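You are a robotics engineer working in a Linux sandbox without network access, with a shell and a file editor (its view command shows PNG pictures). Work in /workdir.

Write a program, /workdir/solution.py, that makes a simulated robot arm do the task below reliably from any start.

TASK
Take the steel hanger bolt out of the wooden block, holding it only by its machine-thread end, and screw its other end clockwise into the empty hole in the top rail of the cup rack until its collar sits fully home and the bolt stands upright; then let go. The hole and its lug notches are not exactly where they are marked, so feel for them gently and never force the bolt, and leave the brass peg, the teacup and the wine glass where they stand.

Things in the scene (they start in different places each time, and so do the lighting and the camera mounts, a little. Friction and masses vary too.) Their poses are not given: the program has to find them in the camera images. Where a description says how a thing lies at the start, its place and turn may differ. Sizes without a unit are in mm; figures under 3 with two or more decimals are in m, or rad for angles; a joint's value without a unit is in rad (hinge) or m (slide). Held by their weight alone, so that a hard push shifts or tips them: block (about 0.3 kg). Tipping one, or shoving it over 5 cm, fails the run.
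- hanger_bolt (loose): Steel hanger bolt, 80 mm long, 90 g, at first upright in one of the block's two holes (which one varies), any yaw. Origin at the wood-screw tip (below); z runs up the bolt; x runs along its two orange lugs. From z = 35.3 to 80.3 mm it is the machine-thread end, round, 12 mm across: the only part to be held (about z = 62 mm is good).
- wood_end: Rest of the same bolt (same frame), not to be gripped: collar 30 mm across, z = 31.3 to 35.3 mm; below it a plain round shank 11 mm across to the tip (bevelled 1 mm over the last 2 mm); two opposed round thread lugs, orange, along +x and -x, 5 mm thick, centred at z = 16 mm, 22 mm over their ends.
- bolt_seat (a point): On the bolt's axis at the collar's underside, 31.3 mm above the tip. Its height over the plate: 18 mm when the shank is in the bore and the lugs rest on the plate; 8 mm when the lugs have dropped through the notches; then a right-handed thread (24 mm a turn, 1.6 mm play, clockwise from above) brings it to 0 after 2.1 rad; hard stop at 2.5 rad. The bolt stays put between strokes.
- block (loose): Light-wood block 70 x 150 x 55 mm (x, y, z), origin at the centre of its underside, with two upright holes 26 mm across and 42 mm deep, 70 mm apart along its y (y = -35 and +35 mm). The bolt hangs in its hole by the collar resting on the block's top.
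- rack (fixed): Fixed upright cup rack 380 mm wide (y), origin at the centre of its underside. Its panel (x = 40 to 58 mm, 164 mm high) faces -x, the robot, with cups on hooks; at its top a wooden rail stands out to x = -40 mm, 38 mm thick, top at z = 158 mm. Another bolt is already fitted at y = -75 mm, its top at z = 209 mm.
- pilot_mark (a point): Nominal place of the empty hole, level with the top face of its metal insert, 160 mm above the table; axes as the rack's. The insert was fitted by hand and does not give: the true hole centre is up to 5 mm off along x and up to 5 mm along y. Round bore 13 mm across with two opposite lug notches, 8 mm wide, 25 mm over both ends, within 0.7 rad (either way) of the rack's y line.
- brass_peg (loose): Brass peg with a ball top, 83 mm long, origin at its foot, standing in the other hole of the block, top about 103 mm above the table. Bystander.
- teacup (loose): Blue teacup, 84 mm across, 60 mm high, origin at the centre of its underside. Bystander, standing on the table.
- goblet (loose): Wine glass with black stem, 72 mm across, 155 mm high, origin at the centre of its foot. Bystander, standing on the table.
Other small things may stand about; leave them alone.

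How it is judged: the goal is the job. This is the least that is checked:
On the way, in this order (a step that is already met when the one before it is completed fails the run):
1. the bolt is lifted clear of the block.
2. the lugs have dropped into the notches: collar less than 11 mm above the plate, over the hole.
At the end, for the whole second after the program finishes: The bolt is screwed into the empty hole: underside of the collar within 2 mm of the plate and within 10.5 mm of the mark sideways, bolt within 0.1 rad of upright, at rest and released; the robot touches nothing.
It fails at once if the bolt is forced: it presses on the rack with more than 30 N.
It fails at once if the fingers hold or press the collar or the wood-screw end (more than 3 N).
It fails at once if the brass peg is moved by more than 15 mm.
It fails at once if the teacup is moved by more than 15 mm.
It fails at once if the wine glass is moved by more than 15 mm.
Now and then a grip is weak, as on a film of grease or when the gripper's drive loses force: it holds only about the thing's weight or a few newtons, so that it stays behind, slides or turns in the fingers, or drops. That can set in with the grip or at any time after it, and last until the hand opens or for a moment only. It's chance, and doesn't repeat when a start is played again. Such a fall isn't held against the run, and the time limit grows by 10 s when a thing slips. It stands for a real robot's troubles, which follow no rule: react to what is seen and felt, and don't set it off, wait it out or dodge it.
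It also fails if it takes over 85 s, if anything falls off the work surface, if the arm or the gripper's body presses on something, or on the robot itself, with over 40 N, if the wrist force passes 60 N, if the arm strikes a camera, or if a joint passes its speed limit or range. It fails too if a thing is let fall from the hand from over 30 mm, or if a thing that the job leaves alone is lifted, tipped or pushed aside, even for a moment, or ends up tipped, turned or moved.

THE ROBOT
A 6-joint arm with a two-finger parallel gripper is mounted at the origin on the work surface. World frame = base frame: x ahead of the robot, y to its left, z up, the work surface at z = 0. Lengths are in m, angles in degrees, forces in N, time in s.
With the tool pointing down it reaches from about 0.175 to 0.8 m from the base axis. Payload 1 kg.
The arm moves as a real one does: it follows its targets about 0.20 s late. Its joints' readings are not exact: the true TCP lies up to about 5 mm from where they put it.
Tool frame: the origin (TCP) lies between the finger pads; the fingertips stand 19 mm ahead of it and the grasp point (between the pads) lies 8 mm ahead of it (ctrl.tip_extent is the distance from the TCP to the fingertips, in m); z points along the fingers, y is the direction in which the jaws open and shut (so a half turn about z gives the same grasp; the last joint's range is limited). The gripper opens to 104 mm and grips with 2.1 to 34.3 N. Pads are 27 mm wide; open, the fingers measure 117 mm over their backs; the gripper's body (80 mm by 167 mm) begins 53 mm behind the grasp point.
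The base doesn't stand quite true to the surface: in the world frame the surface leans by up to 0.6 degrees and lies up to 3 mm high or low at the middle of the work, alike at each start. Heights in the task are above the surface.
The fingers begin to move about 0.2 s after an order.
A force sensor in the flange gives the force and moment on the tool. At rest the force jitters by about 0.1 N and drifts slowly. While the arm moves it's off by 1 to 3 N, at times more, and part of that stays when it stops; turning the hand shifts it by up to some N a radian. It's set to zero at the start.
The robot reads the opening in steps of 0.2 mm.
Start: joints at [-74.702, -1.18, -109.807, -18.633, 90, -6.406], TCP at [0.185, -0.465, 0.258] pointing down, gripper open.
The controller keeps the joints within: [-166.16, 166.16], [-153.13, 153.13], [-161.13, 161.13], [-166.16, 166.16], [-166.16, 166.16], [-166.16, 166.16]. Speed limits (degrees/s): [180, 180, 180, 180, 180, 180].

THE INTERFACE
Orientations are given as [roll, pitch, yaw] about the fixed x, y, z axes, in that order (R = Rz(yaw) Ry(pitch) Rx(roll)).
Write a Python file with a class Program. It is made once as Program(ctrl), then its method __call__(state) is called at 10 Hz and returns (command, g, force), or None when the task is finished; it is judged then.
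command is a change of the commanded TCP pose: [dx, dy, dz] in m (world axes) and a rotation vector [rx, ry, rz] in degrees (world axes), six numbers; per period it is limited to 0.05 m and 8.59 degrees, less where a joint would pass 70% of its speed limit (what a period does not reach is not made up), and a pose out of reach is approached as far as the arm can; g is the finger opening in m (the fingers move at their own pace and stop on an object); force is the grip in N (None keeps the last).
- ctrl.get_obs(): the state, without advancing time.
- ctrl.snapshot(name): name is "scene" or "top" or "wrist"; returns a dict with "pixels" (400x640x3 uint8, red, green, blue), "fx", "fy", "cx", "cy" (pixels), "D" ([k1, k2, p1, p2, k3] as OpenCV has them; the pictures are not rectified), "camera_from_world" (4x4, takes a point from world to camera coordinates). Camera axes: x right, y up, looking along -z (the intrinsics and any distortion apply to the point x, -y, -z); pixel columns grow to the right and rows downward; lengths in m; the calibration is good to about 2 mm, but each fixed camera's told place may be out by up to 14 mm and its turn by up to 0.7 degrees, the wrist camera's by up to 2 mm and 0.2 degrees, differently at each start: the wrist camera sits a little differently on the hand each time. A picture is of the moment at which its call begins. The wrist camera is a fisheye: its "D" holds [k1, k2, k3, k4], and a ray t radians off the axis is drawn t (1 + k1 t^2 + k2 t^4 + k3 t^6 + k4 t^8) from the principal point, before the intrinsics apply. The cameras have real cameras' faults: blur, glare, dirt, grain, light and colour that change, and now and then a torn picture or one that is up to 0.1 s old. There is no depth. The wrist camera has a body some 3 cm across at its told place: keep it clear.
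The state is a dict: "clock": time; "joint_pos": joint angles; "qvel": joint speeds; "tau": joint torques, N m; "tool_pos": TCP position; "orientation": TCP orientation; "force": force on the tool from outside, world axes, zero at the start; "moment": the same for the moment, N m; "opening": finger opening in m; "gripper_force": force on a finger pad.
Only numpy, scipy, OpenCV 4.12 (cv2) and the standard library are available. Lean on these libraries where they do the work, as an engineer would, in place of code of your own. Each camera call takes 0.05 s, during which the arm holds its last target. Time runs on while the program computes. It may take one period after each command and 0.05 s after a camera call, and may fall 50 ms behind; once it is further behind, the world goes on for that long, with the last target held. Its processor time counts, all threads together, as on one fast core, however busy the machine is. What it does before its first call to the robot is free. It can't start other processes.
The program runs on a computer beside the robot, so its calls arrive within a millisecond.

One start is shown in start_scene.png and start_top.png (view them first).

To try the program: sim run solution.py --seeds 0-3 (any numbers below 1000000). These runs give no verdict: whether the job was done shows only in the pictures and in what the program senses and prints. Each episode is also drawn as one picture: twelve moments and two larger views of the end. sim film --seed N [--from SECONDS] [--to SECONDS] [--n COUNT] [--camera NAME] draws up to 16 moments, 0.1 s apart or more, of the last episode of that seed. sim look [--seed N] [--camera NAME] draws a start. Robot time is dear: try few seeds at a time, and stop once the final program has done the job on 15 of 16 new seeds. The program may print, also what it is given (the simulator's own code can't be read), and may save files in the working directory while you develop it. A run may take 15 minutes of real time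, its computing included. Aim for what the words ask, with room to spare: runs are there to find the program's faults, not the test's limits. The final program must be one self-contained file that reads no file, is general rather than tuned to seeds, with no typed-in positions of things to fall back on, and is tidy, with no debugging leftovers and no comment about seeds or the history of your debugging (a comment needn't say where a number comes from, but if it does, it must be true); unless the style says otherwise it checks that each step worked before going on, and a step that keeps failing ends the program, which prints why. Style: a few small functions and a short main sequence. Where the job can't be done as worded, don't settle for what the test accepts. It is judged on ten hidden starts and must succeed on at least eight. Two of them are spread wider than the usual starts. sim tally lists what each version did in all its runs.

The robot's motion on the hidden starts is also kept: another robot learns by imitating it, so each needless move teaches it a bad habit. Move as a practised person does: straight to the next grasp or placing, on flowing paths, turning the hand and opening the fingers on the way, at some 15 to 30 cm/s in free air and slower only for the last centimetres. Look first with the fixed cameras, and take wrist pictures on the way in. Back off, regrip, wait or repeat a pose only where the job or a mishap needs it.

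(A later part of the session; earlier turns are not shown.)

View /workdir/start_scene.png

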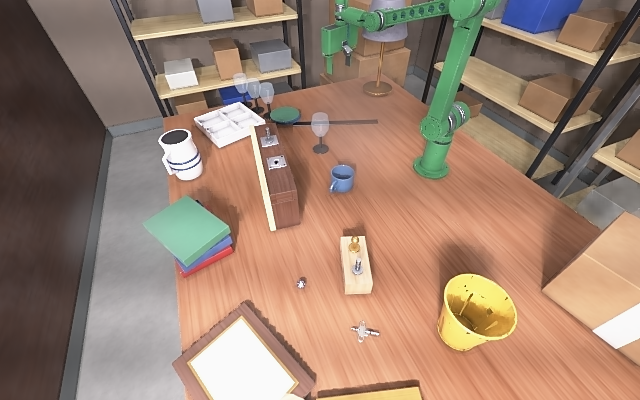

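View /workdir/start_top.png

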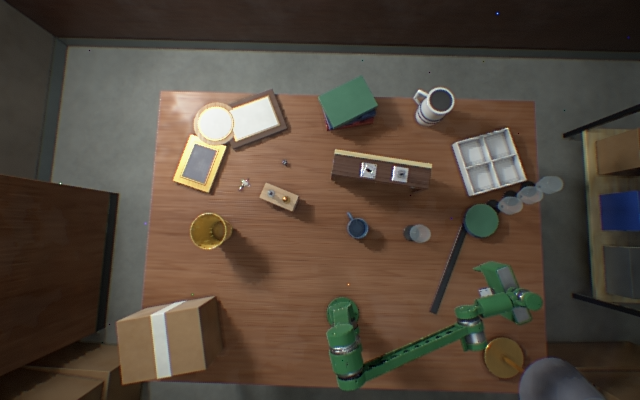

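```bash
cd /workdir; cat dev/vis.py > dev/fly2.py; cat >> dev/fly2.py <<'E'
import pickle,time,zlib
from scipy.spatial.transform import Rotation as Rot
class Program:
    def __init__(s,ctrl):
        s.c=ctrl; s.gen=s.main(); s.log=[]; s.g=.104; s.f=25; s.shots=[];s.tag=''
    def snap(s,n='wrist'):
        w=s.c.snapshot(n);s.shots.append((len(s.log),n,w));return w
    def __call__(s,st):
        s.st=st
        r=next(s.gen,None)
        s.log.append(dict(st=st,cmd=s.p.copy(),yaw=s.yaw,tag=s.tag))
        if r is None: pickle.dump((s.info,s.log,s.shots),open('/workdir/data/h%d.pkl'%time.time_ns(),'wb'))
        return r
    def go(s,goal,yaw,vmax=.25,blend=0,look=0):
        while True:
            d=goal-s.p;n=np.linalg.norm(d);dy=yaw-s.yaw
            if n<=blend or(n<1e-4 and abs(dy)<.1):s.v=s.v*(blend>0);return
            v=d/max(n,1e-9)*min(vmax,np.sqrt(2*.4*n),n/.15 if n>.002 else n/.1)
            dv=v-s.v;s.v=s.v+dv*min(1,.07/max(np.linalg.norm(dv),1e-9))
            w=np.clip(dy*min(1,1.5*np.linalg.norm(s.v)*.1/max(n,1e-4)) if n>1e-3 else dy,-7,7)
            if look and len(s.log)%look==0: s.snap()
            yield s.step(s.v*.1,w)
    def step(s,d,w=0):
        s.p=s.p+d;s.yaw+=w
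        return [*d,0,0,w],s.g,s.f
    def wait(s,n):
        for i in range(n): yield s.step(np.zeros(3))
    def settle(s,goal):
        for i in range(8):
            e=goal-s.st['tool_pos'];yield s.step(e*.25)
    def main(s):
        s.p=s.st['tool_pos'].copy();s.yaw=s.st['orientation'][2];s.v=np.zeros(3)
        shots=[s.c.snapshot(n) for n in('top','scene')]
        b=survey(shots,BLOCK)[0].mean(0);r=survey(shots,RACK)[0].mean(0)
        s.info=dict(b=b,r=r);s.g=.045
        ry=np.degrees(r[2])
        yield from s.go(np.array([b[0],b[1],.22]),ry,blend=.02)
        w=s.snap();C=[]
        for sg in(1,-1):
            c=np.array([*(b[:2]+rot2(b[2])@[0,.035*sg]),.059]);E=Edges(w,c,.055)
            p=E.fit(bolt_outline(c,E.eye),.025)[0];m=np.median(plan_view(w,p,.01,.01,.001),(0,1));C.append(((m[0]-m[2])/m.sum(),p))
        print(C);p=min(C,key=lambda c:c[0])[1]
        yield from s.go(np.array([*p[:2],.135]),ry);yield from s.wait(4)
        E=Edges(s.snap(),p,.04);p=E.fit(bolt_outline(p,E.eye),.008)[0];print(p)
        yield from s.settle(np.array([*p[:2],.135]));s.snap()
        yield from s.go(s.p-[0,0,.135-.094],ry,.1,look=2);yield from s.wait(4);s.snap()
        s.tag='close';s.g=0;yield from s.wait(8);s.snap();s.tag='lift'
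        h=r[:2]+rot2(r[2])@[0,.05]
        yield from s.go(s.p+[0,0,.07],ry,.1,look=3);yield from s.wait(3);s.snap();s.snap('scene')
        yield from s.go(s.p+[0,0,.12],ry,blend=.03,look=3);s.tag='carry'
        yield from s.go(np.array([*h,.29]),ry+120,look=3);yield from s.wait(5);s.snap('scene')
        E=Edges(s.snap(),np.array([*h,.16]),.06);p,t,sc,*_=E.fit(plate(),.025,r[2]+np.radians([-5,0,5]),free=4);print(p,sc)
        q=p[:2]+rot2(r[2])@[-.014,0];s.info['hole']=p;s.tag='touch'
        yield from s.go(np.array([*q,.245]),ry+120,.1,look=2);yield from s.wait(6);s.snap()
        f0=s.st['force'][2]
        for i in range(60):
            if s.st['force'][2]-f0>6:break
            yield s.step(np.array([0,0,-.0005]))
        yield from s.wait(12);s.snap();s.tag='up'
        for i in range(10): yield s.step(np.array([0,0,.0005]))
        yield from s.go(s.p+[0,0,.01],ry+120,.1)
        for a in(60,0):
            yield from s.go(s.p.copy(),ry+a);yield from s.wait(5);s.snap();s.snap('scene')
E
sim run dev/fly2.py --seeds 3-5; cat > dev/a4.py <<'E'
import pickle,glob,cv2,numpy as np,sys
np.set_printoptions(precision=4,suppress=True,linewidth=200)
rows=[]
for n,f in enumerate(sorted(glob.glob('data/h*'))):
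    info,log,shots=pickle.load(open(f,'rb'))
    for i,l in enumerate(log):
        s=l['st']
        if (n==0 and l['tag'] in('close','lift')) or (l['tag'] in('touch','up') and l['cmd'][2]<.237): print(i,l['tag'],'%.2f'%s['clock'],l['cmd'],'%.1f'%l['yaw'],s['tool_pos'],s['force'].round(2),s['moment'].round(3),'%.4f %.1f'%(s['opening'],s['gripper_force']))
    W=[(i,w) for i,k,w in shots if k=='wrist' and log[i]['tag']];W=[W[j] for j in np.linspace(0,len(W)-1,12).astype(int)]
    ims=[cv2.resize(w['pixels'][195:275,255:335,::-1],None,fx=4,fy=4,interpolation=cv2.INTER_CUBIC) for i,w in W]
    rows+=[np.hstack(ims[:6]),np.hstack(ims[6:])]
cv2.imwrite('pics/m.png',np.vstack(rows))
E
python3 dev/a4.py
```

View /workdir/pics/m.png

```text
seed 3: ran (25.95 s, 0.15 s of it while the program computed)
  peaks (forces smoothed over 0.04 s; joint_speed as a share of its limit): {'wrist_N': 8.16, 'joint_speed': 0.52}
  printed:
    [(np.float32(0.24044937), array([0.43704807, 0.41561919, 0.059     ])), (np.float32(-0.011499861), array([0.42351233, 0.34745847, 0.059     ]))]
    [0.42453169 0.3474059  0.059     ]
    [ 0.62841104 -0.13927     0.15977181] 0.8548170657713727
seed 4: ran (25.12 s, 0.22 s of it while the program computed)
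  peaks (forces smoothed over 0.04 s; joint_speed as a share of its limit): {'wrist_N': 7.51, 'joint_speed': 0.51}
  printed:
    [(np.float32(0.24033733), array([0.49836531, 0.34193255, 0.059     ])), (np.float32(-0.021413734), array([0.50012651, 0.27362203, 0.059     ]))]
    [0.50103538 0.27368197 0.059     ]
    [ 0.66899321 -0.11625682  0.15619839] 0.8255518991297268
seed 5: ran (24.31 s, 0.21 s of it while the program computed)
  peaks (forces smoothed over 0.04 s; joint_speed as a share of its limit): {'wrist_N': 7.72, 'joint_speed': 0.51}
  printed:
    [(np.float32(0.015998514), array([0.37396503, 0.32859033, 0.059     ])), (np.float32(0.26306477), array([0.37791455, 0.25955794, 0.059     ]))]
    [0.37514591 0.32906746 0.059     ]
    [0.61113059 0.07337141 0.15940628] 0.8395721294146146
seed 3 drawn, picture: /workdir/pics/film_22_3.png
seed 4 drawn, picture: /workdir/pics/film_22_4.png
seed 5 drawn, picture: /workdir/pics/film_22_5.png
3 run
63 close 6.91 [0.375  0.332  0.0916] -6.0 [0.3757 0.33   0.0946] [-0.61 -2.75  0.24] [-0.144  0.04   0.073] 0.0449 0.0
64 close 7.06 [0.375  0.332  0.0916] -6.0 [0.3756 0.33   0.0944] [-0.88 -2.53  0.15] [-0.149  0.062  0.08 ] 0.0449 0.0
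65 close 7.16 [0.375  0.332  0.0916] -6.0 [0.3756 0.33   0.0944] [-0.93 -2.68  0.17] [-0.153  0.056  0.082] 0.0449 0.0
66 close 7.26 [0.375  0.332  0.0916] -6.0 [0.3756 0.33   0.0944] [-0.96 -2.84  0.01] [-0.153  0.05   0.083] 0.0272 0.0
67 close 7.36 [0.375  0.332  0.0916] -6.0 [0.3757 0.3297 0.0943] [-1.   -2.49  0.46] [-0.119  0.066  0.084] 0.0112 25.0
68 close 7.46 [0.375  0.332  0.0916] -6.0 [0.3757 0.3298 0.0943] [-0.9  -2.67  0.33] [-0.141  0.047  0.093] 0.0112 25.0
69 close 7.56 [0.375  0.332  0.0916] -6.0 [0.3756 0.3299 0.0943] [-0.65 -2.4   0.31] [-0.141  0.035  0.082] 0.0112 25.0
70 close 7.66 [0.375  0.332  0.0916] -6.0 [0.3756 0.3299 0.0943] [-0.82 -2.47  0.17] [-0.14   0.053  0.091] 0.0112 25.0
71 lift 7.76 [0.375  0.332  0.0986] -6.0 [0.3755 0.3299 0.0943] [-0.88 -2.44  0.06] [-0.135  0.046  0.087] 0.0112 25.0
72 lift 7.91 [0.375  0.332  0.1086] -6.0 [0.3755 0.3299 0.0943] [-0.84 -2.59  0.26] [-0.132  0.039  0.074] 0.0112 25.0
73 lift 8.06 [0.375  0.332  0.1186] -6.0 [0.374  0.3291 0.0964] [-0.65 -1.82 -1.33] [-0.138  0.071  0.071] 0.0112 25.0
74 lift 8.16 [0.375  0.332  0.1286] -6.0 [0.3742 0.3292 0.1027] [-0.79 -2.38 -1.08] [-0.122  0.045  0.071] 0.0112 25.0
75 lift 8.26 [0.375  0.332  0.1386] -6.0 [0.3749 0.3297 0.112 ] [-0.56 -0.98 -1.74] [-0.115  0.047  0.069] 0.0112 25.0
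76 lift 8.41 [0.375  0.332  0.1486] -6.0 [0.3756 0.3301 0.1257] [-0.33 -1.3  -2.13] [-0.109  0.001  0.037] 0.0112 25.0
77 lift 8.51 [0.375  0.332  0.1573] -6.0 [0.3754 0.33   0.1334] [-1.27 -2.2  -1.29] [-0.155  0.06   0.076] 0.0112 25.0
78 lift 8.61 [0.375  0.332  0.1602] -6.0 [0.3755 0.3301 0.1425] [-1.04 -2.04 -0.69] [-0.159  0.062  0.088] 0.0112 25.0
79 lift 8.76 [0.375  0.332  0.1616] -6.0 [0.3758 0.3302 0.1549] [-0.95 -2.13 -0.59] [-0.131  0.1    0.113] 0.0112 25.0
80 lift 8.86 [0.375  0.332  0.1616] -6.0 [0.3756 0.3301 0.1592] [-1.23 -2.56 -1.18] [-0.175  0.051  0.091] 0.0112 25.0
81 lift 8.96 [0.375  0.332  0.1616] -6.0 [0.3755 0.33   0.162 ] [-1.34 -2.11 -1.  ] [-0.147  0.062  0.084] 0.0112 25.0
82 lift 9.06 [0.375  0.332  0.1616] -6.0 [0.3755 0.33   0.1633] [-1.34 -1.67 -1.05] [-0.103  0.057  0.09 ] 0.0112 25.0
83 lift 9.16 [0.375  0.332  0.1686] -6.0 [0.3755 0.33   0.1638] [-0.93 -1.29 -0.65] [-0.081  0.056  0.044] 0.0112 25.0
84 lift 9.36 [0.375  0.332  0.1826] -6.0 [0.3754 0.3299 0.1643] [-0.47 -1.53 -0.5 ] [-0.076  0.052  0.051] 0.0112 25.0
85 lift 9.51 [0.375  0.332  0.2036] -6.0 [0.3754 0.3299 0.1691] [-1.28 -2.62 -1.45] [-0.147  0.069  0.097] 0.0112 25.0
86 lift 9.61 [0.375  0.332  0.2286] -6.0 [0.3753 0.3298 0.1766] [-0.55 -2.25 -0.17] [-0.078  0.054  0.052] 0.0112 25.0
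87 lift 9.71 [0.375  0.332  0.2492] -6.0 [0.3756 0.33   0.191 ] [-0.   -1.83 -0.92] [-0.109  0.044  0.076] 0.0112 25.0
88 lift 9.86 [0.375  0.332  0.2653] -6.0 [0.3764 0.3306 0.219 ] [-0.66 -2.18 -0.44] [-0.14   0.039  0.07 ] 0.0112 25.0
142 touch 15.86 [0.5972 0.0748 0.2365] 114.0 [0.5978 0.0728 0.2407] [ 1.84 -4.08 -0.77] [-0.21  -0.071  0.133] 0.0112 25.0
143 touch 15.96 [0.5972 0.0748 0.236 ] 114.0 [0.5978 0.0728 0.2402] [ 1.29 -4.18 -0.81] [-0.229 -0.057  0.122] 0.0112 25.0
144 touch 16.06 [0.5972 0.0748 0.2355] 114.0 [0.5978 0.0728 0.2397] [ 1.35 -4.61 -0.59] [-0.263 -0.065  0.139] 0.0112 25.0
145 touch 16.16 [0.5972 0.0748 0.235 ] 114.0 [0.5978 0.0728 0.2392] [ 1.5  -4.92 -0.78] [-0.256 -0.072  0.149] 0.0112 25.0
146 touch 16.26 [0.5972 0.0748 0.2345] 114.0 [0.5978 0.0728 0.2387] [ 2.13 -4.83 -1.19] [-0.266 -0.095  0.173] 0.0112 25.0
147 touch 16.36 [0.5972 0.0748 0.234 ] 114.0 [0.5978 0.0728 0.2382] [ 2.   -4.81 -0.98] [-0.267 -0.113  0.182] 0.0112 25.0
148 touch 16.46 [0.5972 0.0748 0.2335] 114.0 [0.5978 0.0728 0.2377] [ 2.53 -4.76 -0.89] [-0.276 -0.115  0.176] 0.0112 25.0
149 touch 16.56 [0.5972 0.0748 0.233 ] 114.0 [0.5978 0.0728 0.2372] [ 2.8  -4.98 -0.96] [-0.272 -0.136  0.196] 0.0112 25.0
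150 touch 16.66 [0.5972 0.0748 0.2325] 114.0 [0.5978 0.0728 0.2367] [ 1.99 -4.2  -0.26] [-0.244 -0.102  0.151] 0.0112 25.0
151 touch 16.76 [0.5972 0.0748 0.232 ] 114.0 [0.5978 0.0728 0.2362] [ 1.66 -4.87  0.09] [-0.309 -0.07   0.153] 0.0112 25.0
152 touch 16.86 [0.5972 0.0748 0.2315] 114.0 [0.5978 0.0728 0.2357] [ 1.34 -4.84  0.5 ] [-0.316 -0.022  0.147] 0.0112 25.0
153 touch 16.96 [0.5972 0.0748 0.231 ] 114.0 [0.5978 0.0728 0.2352] [ 1.5  -4.58  0.01] [-0.295 -0.054  0.145] 0.0112 25.0
154 touch 17.06 [0.5972 0.0748 0.2305] 114.0 [0.5978 0.0728 0.2347] [ 1.28 -4.91 -0.37] [-0.295 -0.03   0.143] 0.0112 25.0
155 touch 17.16 [0.5972 0.0748 0.23  ] 114.0 [0.5978 0.0728 0.2342] [ 1.65 -4.75  0.09] [-0.304 -0.04   0.143] 0.0112 25.0
156 touch 17.26 [0.5972 0.0748 0.2295] 114.0 [0.5978 0.0728 0.2337] [ 1.97 -4.1  -0.45] [-0.236 -0.089  0.136] 0.0112 25.0
157 touch 17.36 [0.5972 0.0748 0.229 ] 114.0 [0.5978 0.0728 0.2332] [ 1.63 -3.92 -0.38] [-0.217 -0.086  0.136] 0.0112 25.0
158 touch 17.46 [0.5972 0.0748 0.2285] 114.0 [0.5978 0.0728 0.2327] [ 1.5  -4.33 -0.92] [-0.238 -0.083  0.137] 0.0112 25.0
159 touch 17.56 [0.5972 0.0748 0.228 ] 114.0 [0.5978 0.0728 0.2322] [ 1.67 -4.66 -0.95] [-0.249 -0.089  0.166] 0.0112 25.0
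160 touch 17.66 [0.5972 0.0748 0.2275] 114.0 [0.5978 0.0728 0.2317] [ 1.52 -4.43 -1.23] [-0.222 -0.077  0.141] 0.0112 25.0
161 touch 17.76 [0.5972 0.0748 0.227 ] 114.0 [0.5978 0.0728 0.2312] [ 1.73 -4.41 -1.62] [-0.224 -0.087  0.147] 0.0112 25.0
162 touch 17.86 [0.5972 0.0748 0.2265] 114.0 [0.5978 0.0728 0.2307] [ 1.57 -4.78 -1.95] [-0.218 -0.1    0.138] 0.0112 25.0
163 touch 17.96 [0.5972 0.0748 0.226 ] 114.0 [0.5978 0.0728 0.2302] [ 1.86 -4.27 -1.56] [-0.224 -0.109  0.157] 0.0112 25.0
164 touch 18.06 [0.5972 0.0748 0.2255] 114.0 [0.5978 0.0728 0.2297] [ 1.99 -4.67 -1.2 ] [-0.251 -0.108  0.156] 0.0112 25.0
165 touch 18.16 [0.5972 0.0748 0.225 ] 114.0 [0.5978 0.0728 0.2292] [ 1.56 -5.   -0.92] [-0.268 -0.088  0.172] 0.0112 25.0
166 touch 18.26 [0.5972 0.0748 0.2245] 114.0 [0.5978 0.0728 0.2287] [ 1.67 -4.71 -0.83] [-0.264 -0.092  0.155] 0.0112 25.0
167 touch 18.36 [0.5972 0.0748 0.224 ] 114.0 [0.5978 0.0728 0.2282] [ 1.49 -4.1  -0.78] [-0.222 -0.079  0.146] 0.0112 25.0
168 touch 18.46 [0.5972 0.0748 0.2235] 114.0 [0.5978 0.0728 0.2277] [ 2.03 -4.15 -0.68] [-0.229 -0.073  0.145] 0.0112 25.0
169 touch 18.56 [0.5972 0.0748 0.223 ] 114.0 [0.5978 0.0728 0.2272] [ 2.01 -4.4  -0.58] [-0.264 -0.08   0.139] 0.0112 25.0
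170 touch 18.66 [0.5972 0.0748 0.2225] 114.0 [0.5978 0.0728 0.2267] [ 1.39 -4.67 -0.59] [-0.275 -0.065  0.139] 0.0112 25.0
171 touch 18.76 [0.5972 0.0748 0.222 ] 114.0 [0.5979 0.0728 0.2265] [ 1.61 -4.77  0.33] [-0.278 -0.04   0.157] 0.0112 25.0
172 touch 18.86 [0.5972 0.0748 0.2215] 114.0 [0.5981 0.0728 0.2265] [ 1.46 -4.57  1.09] [-0.288 -0.009  0.155] 0.0112 25.0
173 touch 18.96 [0.5972 0.0748 0.221 ] 114.0 [0.5983 0.0728 0.2264] [ 1.37 -4.23  2.42] [-0.297  0.023  0.161] 0.0112 25.0
174 touch 19.06 [0.5972 0.0748 0.2205] 114.0 [0.5985 0.0728 0.2264] [ 0.69 -4.49  3.75] [-0.311  0.072  0.137] 0.0112 25.0
175 touch 19.16 [0.5972 0.0748 0.22  ] 114.0 [0.5987 0.0728 0.2263] [ 0.4  -4.49  5.34] [-0.31   0.123  0.137] 0.0112 25.0
176 touch 19.26 [0.5972 0.0748 0.22  ] 114.0 [0.5989 0.0728 0.2263] [ 0.23 -4.55  6.83] [-0.304  0.183  0.118] 0.0112 25.0
177 touch 19.36 [0.5972 0.0748 0.22  ] 114.0 [0.5991 0.0728 0.2262] [ 0.74 -4.04  6.83] [-0.262  0.154  0.145] 0.0112 25.0
178 touch 19.46 [0.5972 0.0748 0.22  ] 114.0 [0.5992 0.0728 0.2262] [ 1.01 -4.56  7.09] [-0.308  0.166  0.159] 0.0112 25.0
179 touch 19.56 [0.5972 0.0748 0.22  ] 114.0 [0.5993 0.0728 0.2262] [ 1.13 -4.8   7.38] [-0.313  0.157  0.173] 0.0112 25.0
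180 touch 19.66 [0.5972 0.0748 0.22  ] 114.0 [0.5993 0.0728 0.2262] [ 1.15 -4.6   7.61] [-0.303  0.159  0.179] 0.0112 25.0
181 touch 19.76 [0.5972 0.0748 0.22  ] 114.0 [0.5993 0.0728 0.2262] [ 1.   -4.66  7.54] [-0.3    0.172  0.173] 0.0112 25.0
182 touch 19.86 [0.5972 0.0748 0.22  ] 114.0 [0.5993 0.0728 0.2262] [ 1.03 -4.8   7.7 ] [-0.314  0.162  0.166] 0.0112 25.0
183 touch 19.96 [0.5972 0.0748 0.22  ] 114.0 [0.5993 0.0728 0.2262] [ 0.94 -4.76  7.58] [-0.306  0.161  0.161] 0.0112 25.0
184 touch 20.06 [0.5972 0.0748 0.22  ] 114.0 [0.5993 0.0728 0.2262] [ 1.1  -4.7   7.42] [-0.318  0.15   0.175] 0.0112 25.0
185 touch 20.16 [0.5972 0.0748 0.22  ] 114.0 [0.5993 0.0728 0.2262] [ 0.99 -4.86  7.59] [-0.31   0.168  0.173] 0.0112 25.0
186 touch 20.26 [0.5972 0.0748 0.22  ] 114.0 [0.5993 0.0728 0.2262] [ 0.9  -4.75  7.6 ] [-0.324  0.164  0.143] 0.0112 25.0
187 touch 20.36 [0.5972 0.0748 0.22  ] 114.0 [0.5993 0.0728 0.2262] [ 1.1  -4.77  7.72] [-0.295  0.168  0.161] 0.0112 25.0
188 up 20.46 [0.5972 0.0748 0.2205] 114.0 [0.5993 0.0728 0.2262] [ 1.07 -4.64  7.55] [-0.309  0.156  0.175] 0.0112 25.0
189 up 20.61 [0.5972 0.0748 0.221 ] 114.0 [0.5993 0.0728 0.2262] [ 1.25 -4.51  7.65] [-0.331  0.168  0.177] 0.0112 25.0
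190 up 20.71 [0.5972 0.0748 0.2215] 114.0 [0.5993 0.0728 0.2262] [ 0.92 -4.67  7.52] [-0.317  0.173  0.159] 0.0112 25.0
191 up 20.81 [0.5972 0.0748 0.222 ] 114.0 [0.5992 0.0728 0.2262] [ 1.06 -4.66  7.81] [-0.317  0.132  0.164] 0.0112 25.0
192 up 20.91 [0.5972 0.0748 0.2225] 114.0 [0.5992 0.0728 0.2262] [ 1.3  -4.89  8.81] [-0.34   0.065  0.167] 0.0112 25.0
193 up 21.01 [0.5972 0.0748 0.223 ] 114.0 [0.5991 0.0728 0.2262] [ 1.66 -4.95  8.12] [-0.321  0.007  0.17 ] 0.0112 25.0
194 up 21.11 [0.5972 0.0748 0.2235] 114.0 [0.599  0.0729 0.2262] [ 2.26 -4.85  7.61] [-0.319 -0.109  0.175] 0.0112 25.0
195 up 21.21 [0.5972 0.0748 0.224 ] 114.0 [0.5989 0.0729 0.2262] [ 2.76 -5.22  7.03] [-0.339 -0.207  0.191] 0.0112 25.0
196 up 21.31 [0.5972 0.0748 0.2245] 114.0 [0.5989 0.0729 0.2263] [ 3.3  -4.95  6.5 ] [-0.314 -0.317  0.197] 0.0114 25.0
197 up 21.41 [0.5972 0.0748 0.225 ] 114.0 [0.5987 0.0729 0.2263] [ 3.53 -4.48  6.23] [-0.293 -0.342  0.179] 0.0114 25.0
198 up 21.51 [0.5972 0.0748 0.2317] 114.0 [0.5984 0.0729 0.2263] [ 3.29 -4.56  5.1 ] [-0.277 -0.341  0.199] 0.0114 25.0
199 up 21.61 [0.5972 0.0748 0.2339] 114.0 [0.5977 0.0729 0.2264] [ 2.84 -4.89  4.02] [-0.304 -0.306  0.187] 0.0114 25.0
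200 up 21.71 [0.5972 0.0748 0.235 ] 114.0 [0.5961 0.0729 0.2266] [ 1.84 -4.37 -1.25] [-0.237 -0.107  0.154] 0.0112 25.0
201 up 21.81 [0.5972 0.0748 0.235 ] 114.0 [0.596  0.0729 0.2292] [ 2.32 -3.92 -1.54] [-0.201 -0.108  0.146] 0.0112 25.0
202 up 21.91 [0.5972 0.0748 0.235 ] 114.0 [0.5968 0.0729 0.2333] [ 1.57 -3.85 -0.92] [-0.197 -0.079  0.124] 0.0112 25.0
203 up 22.01 [0.5972 0.0748 0.235 ] 114.0 [0.5972 0.0729 0.2355] [ 2.2  -4.98 -1.01] [-0.27  -0.134  0.179] 0.0112 25.0
204 up 22.11 [0.5972 0.0748 0.235 ] 114.0 [0.5974 0.0729 0.2365] [ 1.9  -4.28 -1.1 ] [-0.26  -0.081  0.141] 0.0112 25.0
205 up 22.21 [0.5972 0.0748 0.235 ] 114.0 [0.5975 0.0729 0.237 ] [ 2.12 -4.26 -1.45] [-0.228 -0.1    0.155] 0.0112 25.0
206 up 22.31 [0.5972 0.0748 0.235 ] 114.0 [0.5976 0.0729 0.2373] [ 2.17 -3.86 -1.37] [-0.198 -0.118  0.129] 0.0112 25.0
207 up 22.51 [0.5972 0.0748 0.235 ] 114.0 [0.5977 0.0729 0.2376] [ 1.88 -4.46 -1.06] [-0.25  -0.103  0.161] 0.0112 25.0
208 up 22.61 [0.5972 0.0748 0.235 ] 114.0 [0.5977 0.0729 0.2376] [ 1.83 -4.05 -1.11] [-0.215 -0.092  0.147] 0.0112 25.0
209 up 22.71 [0.5972 0.0748 0.235 ] 114.0 [0.5977 0.0729 0.2377] [ 1.77 -4.14 -1.13] [-0.231 -0.093  0.151] 0.0112 25.0
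210 up 22.81 [0.5972 0.0748 0.235 ] 114.0 [0.5977 0.0729 0.2377] [ 2.   -3.99 -1.02] [-0.221 -0.095  0.16 ] 0.0112 25.0
211 up 22.91 [0.5972 0.0748 0.235 ] 114.0 [0.5977 0.0729 0.2377] [ 1.89 -4.11 -1.2 ] [-0.226 -0.085  0.151] 0.0112 25.0
154 touch 17.10 [ 0.6144 -0.14    0.2365] 123.0 [ 0.615  -0.142   0.2407] [-1.45 -1.75 -1.06] [-0.006  0.055  0.015] 0.0112 25.0
155 touch 17.20 [ 0.6144 -0.14    0.236 ] 123.0 [ 0.615  -0.142   0.2402] [-1.07 -1.24 -0.93] [-0.003  0.044  0.007] 0.0112 25.0
156 touch 17.30 [ 0.6144 -0.14    0.2355] 123.0 [ 0.615  -0.142   0.2397] [-1.1  -1.77 -0.98] [-0.     0.043  0.019] 0.0112 25.0
157 touch 17.40 [ 0.6144 -0.14    0.235 ] 123.0 [ 0.615  -0.142   0.2392] [-1.96 -1.43 -0.99] [0.01  0.039 0.024] 0.0112 25.0
158 touch 17.50 [ 0.6144 -0.14    0.2345] 123.0 [ 0.615  -0.142   0.2387] [-1.58 -1.71 -1.23] [-0.002  0.049 -0.001] 0.0112 25.0
159 touch 17.60 [ 0.6144 -0.14    0.234 ] 123.0 [ 0.615  -0.142   0.2382] [-1.23 -1.67 -1.12] [0.001 0.027 0.011] 0.0112 25.0
160 touch 17.70 [ 0.6144 -0.14    0.2335] 123.0 [ 0.615  -0.142   0.2377] [-1.01 -1.53 -1.11] [0.009 0.044 0.003] 0.0112 25.0
161 touch 17.80 [ 0.6144 -0.14    0.233 ] 123.0 [ 0.615  -0.142   0.2372] [-1.19 -1.67 -0.9 ] [-0.008  0.044  0.012] 0.0112 25.0
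162 touch 17.90 [ 0.6144 -0.14    0.2325] 123.0 [ 0.615  -0.142   0.2367] [-1.25 -1.84 -1.22] [-0.001  0.006  0.005] 0.0112 25.0
163 touch 18.00 [ 0.6144 -0.14    0.232 ] 123.0 [ 0.615  -0.142   0.2362] [-1.02 -1.72 -1.08] [-0.004  0.034  0.021] 0.0112 25.0
164 touch 18.10 [ 0.6144 -0.14    0.2315] 123.0 [ 0.615  -0.142   0.2357] [-1.65 -2.03 -1.09] [0.003 0.036 0.018] 0.0112 25.0
165 touch 18.20 [ 0.6144 -0.14    0.231 ] 123.0 [ 0.615  -0.142   0.2352] [-0.7  -2.82 -0.91] [0.004 0.035 0.023] 0.0112 25.0
166 touch 18.30 [ 0.6144 -0.14    0.2305] 123.0 [ 0.615  -0.142   0.2347] [-0.42 -2.28 -0.97] [-0.008  0.033  0.015] 0.0112 25.0
167 touch 18.40 [ 0.6144 -0.14    0.23  ] 123.0 [ 0.615  -0.142   0.2342] [-0.67 -2.89 -1.04] [-0.029  0.027  0.022] 0.0112 25.0
168 touch 18.50 [ 0.6144 -0.14    0.2295] 123.0 [ 0.615  -0.142   0.2337] [-0.53 -3.03 -1.29] [-0.009  0.036  0.014] 0.0112 25.0
< truncated lines 134-145 >
... 0.047 0.008] 0.0112 25.0
181 touch 19.80 [ 0.6144 -0.14    0.223 ] 123.0 [ 0.615  -0.142   0.2272] [-1.21 -2.27 -1.19] [0.01  0.034 0.021] 0.0112 25.0
182 touch 19.90 [ 0.6144 -0.14    0.2225] 123.0 [ 0.615  -0.142   0.2267] [-0.93 -1.74 -0.57] [0.012 0.032 0.02 ] 0.0112 25.0
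183 touch 20.00 [ 0.6144 -0.14    0.222 ] 123.0 [ 0.615  -0.142   0.2262] [-1.3  -1.12 -0.31] [0.019 0.025 0.015] 0.0112 25.0
184 touch 20.10 [ 0.6144 -0.14    0.2215] 123.0 [ 0.615  -0.142   0.2257] [-1.42 -1.97 -1.36] [0.003 0.037 0.014] 0.0112 25.0
185 touch 20.20 [ 0.6144 -0.14    0.221 ] 123.0 [ 0.615  -0.142   0.2252] [-1.68 -2.14 -0.96] [0.004 0.036 0.029] 0.0112 25.0
186 touch 20.30 [ 0.6144 -0.14    0.2205] 123.0 [ 0.615  -0.142   0.2247] [-2.32 -1.91 -0.8 ] [-0.009  0.065  0.021] 0.0112 25.0
187 touch 20.40 [ 0.6144 -0.14    0.22  ] 123.0 [ 0.6152 -0.1421  0.2247] [-2.48 -1.79 -0.29] [-0.01   0.114  0.021] 0.0112 25.0
188 touch 20.50 [ 0.6144 -0.14    0.2195] 123.0 [ 0.6154 -0.1422  0.2246] [-2.41 -1.74  0.28] [0.001 0.142 0.02 ] 0.0112 25.0
189 touch 20.60 [ 0.6144 -0.14    0.219 ] 123.0 [ 0.6155 -0.1422  0.2246] [-2.35 -1.94  1.6 ] [0.035 0.17  0.024] 0.0112 25.0
190 touch 20.70 [ 0.6144 -0.14    0.2185] 123.0 [ 0.6157 -0.1423  0.2245] [-2.91 -1.88  3.23] [0.043 0.237 0.018] 0.0112 25.0
191 touch 20.80 [ 0.6144 -0.14    0.218 ] 123.0 [ 0.6158 -0.1424  0.2245] [-3.19 -1.67  4.69] [0.072 0.32  0.014] 0.0112 25.0
192 touch 20.90 [ 0.6144 -0.14    0.218 ] 123.0 [ 0.616  -0.1425  0.2245] [-2.78 -1.79  5.33] [0.074 0.324 0.03 ] 0.0112 25.0
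193 touch 21.00 [ 0.6144 -0.14    0.218 ] 123.0 [ 0.6162 -0.1426  0.2244] [-2.79 -1.37  5.97] [0.094 0.354 0.012] 0.0112 25.0
194 touch 21.10 [ 0.6144 -0.14    0.218 ] 123.0 [ 0.6163 -0.1426  0.2244] [-3.1  -1.52  6.34] [0.088 0.362 0.006] 0.0112 25.0
195 touch 21.20 [ 0.6144 -0.14    0.218 ] 123.0 [ 0.6163 -0.1426  0.2244] [-2.96 -1.42  6.38] [0.103 0.395 0.008] 0.0112 25.0
196 touch 21.30 [ 0.6144 -0.14    0.218 ] 123.0 [ 0.6163 -0.1426  0.2244] [-3.25 -1.61  6.6 ] [0.097 0.396 0.028] 0.0112 25.0
197 touch 21.40 [ 0.6144 -0.14    0.218 ] 123.0 [ 0.6163 -0.1426  0.2244] [-3.16 -1.81  6.62] [0.094 0.4   0.014] 0.0112 25.0
198 touch 21.50 [ 0.6144 -0.14    0.218 ] 123.0 [ 0.6163 -0.1426  0.2244] [-3.21 -1.63  6.54] [0.096 0.403 0.015] 0.0112 25.0
199 touch 21.60 [ 0.6144 -0.14    0.218 ] 123.0 [ 0.6163 -0.1426  0.2244] [-3.26 -1.45  6.56] [0.099 0.39  0.017] 0.0112 25.0
200 touch 21.70 [ 0.6144 -0.14    0.218 ] 123.0 [ 0.6163 -0.1426  0.2244] [-3.07 -1.56  6.58] [0.111 0.409 0.023] 0.0112 25.0
201 touch 21.80 [ 0.6144 -0.14    0.218 ] 123.0 [ 0.6163 -0.1426  0.2244] [-3.14 -1.66  6.51] [0.104 0.398 0.024] 0.0112 25.0
202 touch 21.90 [ 0.6144 -0.14    0.218 ] 123.0 [ 0.6163 -0.1426  0.2244] [-3.05 -1.59  6.5 ] [0.093 0.388 0.027] 0.0112 25.0
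203 touch 22.00 [ 0.6144 -0.14    0.218 ] 123.0 [ 0.6163 -0.1426  0.2244] [-3.07 -1.6   6.56] [0.105 0.416 0.004] 0.0112 25.0
204 up 22.10 [ 0.6144 -0.14    0.2185] 123.0 [ 0.6163 -0.1426  0.2244] [-3.19 -1.6   6.65] [0.099 0.416 0.034] 0.0112 25.0
205 up 22.25 [ 0.6144 -0.14    0.219 ] 123.0 [ 0.6163 -0.1426  0.2244] [-3.08 -1.44  6.44] [0.091 0.387 0.033] 0.0112 25.0
206 up 22.35 [ 0.6144 -0.14    0.2195] 123.0 [ 0.6163 -0.1426  0.2244] [-3.18 -1.58  6.75] [0.113 0.387 0.03 ] 0.0112 25.0
207 up 22.45 [ 0.6144 -0.14    0.22  ] 123.0 [ 0.6163 -0.1426  0.2244] [-3.26 -1.61  7.03] [0.092 0.379 0.038] 0.0112 25.0
208 up 22.55 [ 0.6144 -0.14    0.2205] 123.0 [ 0.6162 -0.1426  0.2244] [-2.75 -1.89  7.64] [0.082 0.338 0.034] 0.0112 25.0
209 up 22.65 [ 0.6144 -0.14    0.221 ] 123.0 [ 0.6162 -0.1425  0.2244] [-2.6  -2.2   7.58] [0.054 0.277 0.019] 0.0112 25.0
210 up 22.75 [ 0.6144 -0.14    0.2215] 123.0 [ 0.6161 -0.1425  0.2244] [-2.08 -1.88  7.  ] [0.052 0.209 0.015] 0.0112 25.0
211 up 22.85 [ 0.6144 -0.14    0.222 ] 123.0 [ 0.616  -0.1424  0.2244] [-1.83 -1.66  6.32] [0.013 0.15  0.017] 0.0112 25.0
212 up 22.95 [ 0.6144 -0.14    0.2225] 123.0 [ 0.616  -0.1423  0.2245] [-1.28 -1.9   6.17] [0.019 0.085 0.009] 0.0112 25.0
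213 up 23.05 [ 0.6144 -0.14    0.223 ] 123.0 [ 0.6159 -0.1423  0.2245] [-0.8  -2.19  5.32] [-0.012  0.004  0.002] 0.0112 25.0
214 up 23.15 [ 0.6144 -0.14    0.2297] 123.0 [ 0.6158 -0.1422  0.2245] [-0.5  -1.94  4.45] [-0.027 -0.089  0.008] 0.0112 25.0
215 up 23.25 [ 0.6144 -0.14    0.2319] 123.0 [ 0.6154 -0.1421  0.2246] [ 0.19 -1.78  3.11] [-0.051 -0.203  0.003] 0.0114 25.0
216 up 23.35 [ 0.6144 -0.14    0.233 ] 123.0 [ 0.6139 -0.1416  0.2247] [-0.75 -2.94 -0.85] [-0.019  0.025  0.021] 0.0112 25.0
217 up 23.45 [ 0.6144 -0.14    0.233 ] 123.0 [ 0.6134 -0.1415  0.2268] [-1.07 -1.57 -2.16] [-0.     0.033  0.018] 0.0112 25.0
218 up 23.55 [ 0.6144 -0.14    0.233 ] 123.0 [ 0.6141 -0.1417  0.2309] [-1.3  -2.23 -1.44] [-0.012  0.041  0.022] 0.0112 25.0
219 up 23.65 [ 0.6144 -0.14    0.233 ] 123.0 [ 0.6145 -0.1418  0.2333] [-0.79 -1.76 -1.59] [-0.005  0.01   0.011] 0.0112 25.0
220 up 23.75 [ 0.6144 -0.14    0.233 ] 123.0 [ 0.6147 -0.1419  0.2344] [-1.63 -1.6  -1.62] [0.005 0.029 0.005] 0.0112 25.0
221 up 23.85 [ 0.6144 -0.14    0.233 ] 123.0 [ 0.6148 -0.1419  0.235 ] [-2.09 -1.73 -1.34] [0.003 0.047 0.032] 0.0112 25.0
222 up 23.95 [ 0.6144 -0.14    0.233 ] 123.0 [ 0.6149 -0.1419  0.2353] [-2.01 -1.57 -1.14] [0.005 0.055 0.009] 0.0112 25.0
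223 up 24.15 [ 0.6144 -0.14    0.233 ] 123.0 [ 0.6149 -0.142   0.2356] [-1.8  -1.77 -1.62] [-0.003  0.029  0.016] 0.0112 25.0
224 up 24.25 [ 0.6144 -0.14    0.233 ] 123.0 [ 0.6149 -0.142   0.2356] [-1.95 -1.69 -1.46] [0.012 0.038 0.016] 0.0112 25.0
225 up 24.35 [ 0.6144 -0.14    0.233 ] 123.0 [ 0.6149 -0.142   0.2357] [-1.78 -1.51 -1.42] [-0.005  0.048  0.019] 0.0112 25.0
226 up 24.45 [ 0.6144 -0.14    0.233 ] 123.0 [ 0.615  -0.142   0.2357] [-1.88 -1.76 -1.5 ] [0.008 0.043 0.014] 0.0112 25.0
227 up 24.55 [ 0.6144 -0.14    0.233 ] 123.0 [ 0.615  -0.142   0.2357] [-1.95 -1.66 -1.57] [0.01  0.032 0.019] 0.0112 25.0
147 touch 16.47 [ 0.6553 -0.1133  0.2365] 108.0 [ 0.6559 -0.1153  0.2407] [4.72 3.02 0.05] [ 0.12  -0.14   0.063] 0.0112 25.0
148 touch 16.57 [ 0.6553 -0.1133  0.236 ] 108.0 [ 0.6559 -0.1154  0.2402] [ 5.19  3.55 -0.55] [ 0.133 -0.143  0.071] 0.0112 25.0
149 touch 16.67 [ 0.6553 -0.1133  0.2355] 108.0 [ 0.6559 -0.1154  0.2397] [ 5.4   3.57 -0.31] [ 0.147 -0.151  0.066] 0.0112 25.0
150 touch 16.77 [ 0.6553 -0.1133  0.235 ] 108.0 [ 0.6559 -0.1154  0.2392] [ 5.65  3.46 -0.61] [ 0.128 -0.152  0.066] 0.0112 25.0
151 touch 16.87 [ 0.6553 -0.1133  0.2345] 108.0 [ 0.6559 -0.1154  0.2387] [ 5.05  3.16 -0.63] [ 0.122 -0.133  0.068] 0.0112 25.0
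152 touch 16.97 [ 0.6553 -0.1133  0.234 ] 108.0 [ 0.6559 -0.1154  0.2382] [ 4.62  3.05 -0.39] [ 0.105 -0.117  0.049] 0.0112 25.0
153 touch 17.07 [ 0.6553 -0.1133  0.2335] 108.0 [ 0.6559 -0.1154  0.2377] [ 4.89  3.61 -0.37] [ 0.132 -0.138  0.073] 0.0112 25.0
154 touch 17.17 [ 0.6553 -0.1133  0.233 ] 108.0 [ 0.6559 -0.1154  0.2372] [ 4.43  3.37 -0.13] [ 0.117 -0.134  0.058] 0.0112 25.0
155 touch 17.27 [ 0.6553 -0.1133  0.2325] 108.0 [ 0.6559 -0.1154  0.2367] [ 4.7   2.88 -0.64] [ 0.124 -0.127  0.069] 0.0112 25.0
156 touch 17.37 [ 0.6553 -0.1133  0.232 ] 108.0 [ 0.6559 -0.1154  0.2362] [ 5.07  3.63 -0.4 ] [ 0.14  -0.141  0.065] 0.0112 25.0
157 touch 17.47 [ 0.6553 -0.1133  0.2315] 108.0 [ 0.6559 -0.1154  0.2357] [ 5.69  3.26 -0.41] [ 0.133 -0.164  0.063] 0.0112 25.0
158 touch 17.57 [ 0.6553 -0.1133  0.231 ] 108.0 [ 0.6559 -0.1154  0.2352] [ 5.49  3.84 -0.39] [ 0.141 -0.159  0.083] 0.0112 25.0
159 touch 17.67 [ 0.6553 -0.1133  0.2305] 108.0 [ 0.6559 -0.1154  0.2347] [ 6.02  3.96 -0.56] [ 0.132 -0.167  0.063] 0.0112 25.0
160 touch 17.77 [ 0.6553 -0.1133  0.23  ] 108.0 [ 0.6559 -0.1154  0.2342] [ 6.09  3.68 -0.62] [ 0.126 -0.157  0.091] 0.0112 25.0
161 touch 17.87 [ 0.6553 -0.1133  0.2295] 108.0 [ 0.6559 -0.1154  0.2337] [ 5.5   3.8  -0.21] [ 0.132 -0.165  0.084] 0.0112 25.0
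162 touch 17.97 [ 0.6553 -0.1133  0.229 ] 108.0 [ 0.6559 -0.1154  0.2332] [ 5.43  3.67 -0.09] [ 0.146 -0.149  0.069] 0.0112 25.0
163 touch 18.07 [ 0.6553 -0.1133  0.2285] 108.0 [ 0.6559 -0.1154  0.2327] [ 5.37  3.34 -0.27] [ 0.128 -0.133  0.073] 0.0112 25.0
164 touch 18.17 [ 0.6553 -0.1133  0.228 ] 108.0 [ 0.6559 -0.1154  0.2322] [ 5.91  3.09 -0.36] [ 0.103 -0.161  0.064] 0.0112 25.0
165 touch 18.27 [ 0.6553 -0.1133  0.2275] 108.0 [ 0.6559 -0.1154  0.2317] [ 5.56  2.61 -0.68] [ 0.109 -0.156  0.057] 0.0112 25.0
166 touch 18.37 [ 0.6553 -0.1133  0.227 ] 108.0 [ 0.6559 -0.1154  0.2312] [ 6.13  2.52 -0.87] [ 0.123 -0.175  0.069] 0.0112 25.0
167 touch 18.47 [ 0.6553 -0.1133  0.2265] 108.0 [ 0.6559 -0.1154  0.2307] [ 5.59  3.1  -0.62] [ 0.103 -0.167  0.059] 0.0112 25.0
168 touch 18.57 [ 0.6553 -0.1133  0.226 ] 108.0 [ 0.6559 -0.1154  0.2302] [ 5.19  2.71 -0.62] [ 0.122 -0.144  0.059] 0.0112 25.0
169 touch 18.67 [ 0.6553 -0.1133  0.2255] 108.0 [ 0.6559 -0.1154  0.2297] [ 4.96  3.09 -0.55] [ 0.103 -0.143  0.059] 0.0112 25.0
170 touch 18.77 [ 0.6553 -0.1133  0.225 ] 108.0 [ 0.6559 -0.1154  0.2292] [ 4.91  3.29 -0.25] [ 0.13  -0.129  0.061] 0.0112 25.0
171 touch 18.87 [ 0.6553 -0.1133  0.2245] 108.0 [ 0.6559 -0.1154  0.2287] [ 5.01  3.21 -0.22] [ 0.125 -0.14   0.069] 0.0112 25.0
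172 touch 18.97 [ 0.6553 -0.1133  0.224 ] 108.0 [ 0.6559 -0.1154  0.2282] [ 5.24  3.08 -0.14] [ 0.122 -0.148  0.069] 0.0112 25.0
173 touch 19.07 [ 0.6553 -0.1133  0.2235] 108.0 [ 0.6559 -0.1154  0.2277] [ 5.18  3.13 -0.3 ] [ 0.112 -0.148  0.066] 0.0112 25.0
174 touch 19.17 [ 0.6553 -0.1133  0.223 ] 108.0 [ 0.6559 -0.1154  0.2272] [ 5.37  3.26 -0.63] [ 0.126 -0.132  0.083] 0.0112 25.0
175 touch 19.27 [ 0.6553 -0.1133  0.2225] 108.0 [ 0.6559 -0.1154  0.2267] [ 5.23  3.09 -0.82] [ 0.12  -0.143  0.064] 0.0112 25.0
176 touch 19.37 [ 0.6553 -0.1133  0.222 ] 108.0 [ 0.6559 -0.1154  0.2262] [ 5.22  3.16 -0.37] [ 0.111 -0.141  0.06 ] 0.0112 25.0
177 touch 19.47 [ 0.6553 -0.1133  0.2215] 108.0 [ 0.6559 -0.1154  0.2257] [ 5.23  3.38 -0.28] [ 0.128 -0.162  0.068] 0.0112 25.0
178 touch 19.57 [ 0.6553 -0.1133  0.221 ] 108.0 [ 0.656  -0.1154  0.2255] [5.16 3.85 0.52] [ 0.155 -0.113  0.072] 0.0112 25.0
179 touch 19.67 [ 0.6553 -0.1133  0.2205] 108.0 [ 0.6562 -0.1154  0.2255] [5.16 3.92 1.31] [ 0.153 -0.087  0.063] 0.0112 25.0
180 touch 19.77 [ 0.6553 -0.1133  0.22  ] 108.0 [ 0.6563 -0.1155  0.2255] [4.53 4.16 2.25] [ 0.153 -0.046  0.082] 0.0112 25.0
181 touch 19.87 [ 0.6553 -0.1133  0.2195] 108.0 [ 0.6565 -0.1156  0.2254] [4.39 3.85 3.46] [0.141 0.009 0.074] 0.0112 25.0
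182 touch 19.97 [ 0.6553 -0.1133  0.219 ] 108.0 [ 0.6566 -0.1156  0.2253] [4.   4.49 4.89] [0.187 0.057 0.083] 0.0112 25.0
183 touch 20.07 [ 0.6553 -0.1133  0.219 ] 108.0 [ 0.6568 -0.1157  0.2253] [4.03 3.99 6.04] [0.194 0.101 0.059] 0.0112 25.0
184 touch 20.17 [ 0.6553 -0.1133  0.219 ] 108.0 [ 0.657  -0.1158  0.2253] [4.13 4.3  6.62] [0.189 0.115 0.059] 0.0112 25.0
185 touch 20.27 [ 0.6553 -0.1133  0.219 ] 108.0 [ 0.6571 -0.1158  0.2253] [4.13 4.15 6.7 ] [0.189 0.119 0.068] 0.0112 25.0
186 touch 20.37 [ 0.6553 -0.1133  0.219 ] 108.0 [ 0.6571 -0.1158  0.2253] [3.91 4.08 6.71] [0.195 0.154 0.077] 0.0112 25.0
187 touch 20.47 [ 0.6553 -0.1133  0.219 ] 108.0 [ 0.6571 -0.1158  0.2253] [3.93 4.39 7.  ] [0.205 0.155 0.08 ] 0.0112 25.0
188 touch 20.57 [ 0.6553 -0.1133  0.219 ] 108.0 [ 0.6571 -0.1158  0.2252] [3.99 4.2  6.87] [0.2   0.152 0.067] 0.0112 25.0
189 touch 20.67 [ 0.6553 -0.1133  0.219 ] 108.0 [ 0.6571 -0.1158  0.2253] [4.   4.3  6.91] [0.193 0.147 0.077] 0.0112 25.0
190 touch 20.77 [ 0.6553 -0.1133  0.219 ] 108.0 [ 0.6571 -0.1158  0.2253] [3.94 4.17 6.81] [0.208 0.149 0.084] 0.0112 25.0
191 touch 20.87 [ 0.6553 -0.1133  0.219 ] 108.0 [ 0.6571 -0.1158  0.2252] [4.16 4.1  7.  ] [0.196 0.135 0.077] 0.0112 25.0
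192 touch 20.97 [ 0.6553 -0.1133  0.219 ] 108.0 [ 0.6571 -0.1158  0.2253] [3.93 4.1  6.98] [0.208 0.153 0.066] 0.0112 25.0
193 touch 21.07 [ 0.6553 -0.1133  0.219 ] 108.0 [ 0.6571 -0.1158  0.2253] [3.89 4.22 6.91] [0.204 0.143 0.066] 0.0112 25.0
194 touch 21.17 [ 0.6553 -0.1133  0.219 ] 108.0 [ 0.6571 -0.1158  0.2253] [3.67 4.25 7.1 ] [0.208 0.155 0.061] 0.0112 25.0
195 up 21.27 [ 0.6553 -0.1133  0.2195] 108.0 [ 0.6571 -0.1158  0.2253] [3.72 4.43 7.03] [0.196 0.144 0.069] 0.0112 25.0
196 up 21.42 [ 0.6553 -0.1133  0.22  ] 108.0 [ 0.6571 -0.1158  0.2253] [3.79 4.25 6.91] [0.218 0.147 0.071] 0.0112 25.0
197 up 21.52 [ 0.6553 -0.1133  0.2205] 108.0 [ 0.6571 -0.1158  0.2253] [3.81 4.22 7.05] [0.209 0.157 0.067] 0.0112 25.0
198 up 21.62 [ 0.6553 -0.1133  0.221 ] 108.0 [ 0.6571 -0.1158  0.2252] [3.93 4.33 7.11] [0.197 0.114 0.081] 0.0112 25.0
199 up 21.72 [ 0.6553 -0.1133  0.2215] 108.0 [ 0.657  -0.1158  0.2252] [4.19 4.39 8.03] [0.182 0.057 0.076] 0.0112 25.0
200 up 21.82 [ 0.6553 -0.1133  0.222 ] 108.0 [ 0.657  -0.1157  0.2252] [4.49 4.17 8.01] [0.172 0.    0.092] 0.0112 25.0
201 up 21.92 [ 0.6553 -0.1133  0.2225] 108.0 [ 0.6569 -0.1156  0.2253] [4.74 3.93 7.55] [ 0.134 -0.086  0.079] 0.0112 25.0
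202 up 22.02 [ 0.6553 -0.1133  0.223 ] 108.0 [ 0.6568 -0.1156  0.2253] [5.64 4.47 6.86] [ 0.141 -0.172  0.068] 0.0112 25.0
203 up 22.12 [ 0.6553 -0.1133  0.2235] 108.0 [ 0.6567 -0.1155  0.2253] [5.82 4.02 6.09] [ 0.119 -0.25   0.075] 0.0112 25.0
204 up 22.22 [ 0.6553 -0.1133  0.224 ] 108.0 [ 0.6566 -0.1155  0.2253] [6.41 4.1  5.5 ] [ 0.104 -0.324  0.09 ] 0.0114 25.0
205 up 22.32 [ 0.6553 -0.1133  0.2307] 108.0 [ 0.6565 -0.1154  0.2253] [6.37 4.03 5.48] [ 0.11  -0.381  0.075] 0.0114 25.0
206 up 22.42 [ 0.6553 -0.1133  0.2329] 108.0 [ 0.656  -0.1154  0.2254] [6.36 3.82 4.01] [ 0.091 -0.341  0.073] 0.0114 25.0
207 up 22.52 [ 0.6553 -0.1133  0.234 ] 108.0 [ 0.6546 -0.115   0.2256] [ 5.82  3.42 -0.4 ] [ 0.112 -0.187  0.068] 0.0112 25.0
208 up 22.62 [ 0.6553 -0.1133  0.234 ] 108.0 [ 0.6541 -0.1149  0.2275] [ 5.59  3.49 -1.52] [ 0.137 -0.138  0.066] 0.0112 25.0
209 up 22.72 [ 0.6553 -0.1133  0.234 ] 108.0 [ 0.6549 -0.1151  0.2317] [ 5.29  2.85 -0.38] [ 0.126 -0.156  0.06 ] 0.0112 25.0
210 up 22.82 [ 0.6553 -0.1133  0.234 ] 108.0 [ 0.6553 -0.1152  0.2342] [ 5.29  3.65 -0.87] [ 0.143 -0.172  0.064] 0.0112 25.0
211 up 22.92 [ 0.6553 -0.1133  0.234 ] 108.0 [ 0.6555 -0.1153  0.2354] [ 5.98  3.19 -1.37] [ 0.138 -0.159  0.08 ] 0.0112 25.0
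212 up 23.02 [ 0.6553 -0.1133  0.234 ] 108.0 [ 0.6556 -0.1153  0.2359] [ 5.49  3.54 -0.95] [ 0.137 -0.139  0.069] 0.0112 25.0
213 up 23.12 [ 0.6553 -0.1133  0.234 ] 108.0 [ 0.6557 -0.1153  0.2363] [ 5.28  3.19 -0.69] [ 0.125 -0.153  0.064] 0.0112 25.0
214 up 23.32 [ 0.6553 -0.1133  0.234 ] 108.0 [ 0.6558 -0.1154  0.2366] [ 5.15  3.18 -0.3 ] [ 0.117 -0.133  0.058] 0.0112 25.0
215 up 23.42 [ 0.6553 -0.1133  0.234 ] 108.0 [ 0.6558 -0.1154  0.2366] [ 4.78  3.15 -0.56] [ 0.112 -0.138  0.07 ] 0.0112 25.0
216 up 23.52 [ 0.6553 -0.1133  0.234 ] 108.0 [ 0.6558 -0.1154  0.2367] [ 5.14  3.05 -0.39] [ 0.121 -0.134  0.07 ] 0.0112 25.0
217 up 23.62 [ 0.6553 -0.1133  0.234 ] 108.0 [ 0.6558 -0.1154  0.2367] [ 5.08  3.06 -0.68] [ 0.119 -0.135  0.056] 0.0112 25.0
218 up 23.72 [ 0.6553 -0.1133  0.234 ] 108.0 [ 0.6558 -0.1154  0.2367] [ 5.03  3.08 -0.47] [ 0.112 -0.137  0.071] 0.0112 25.0
```

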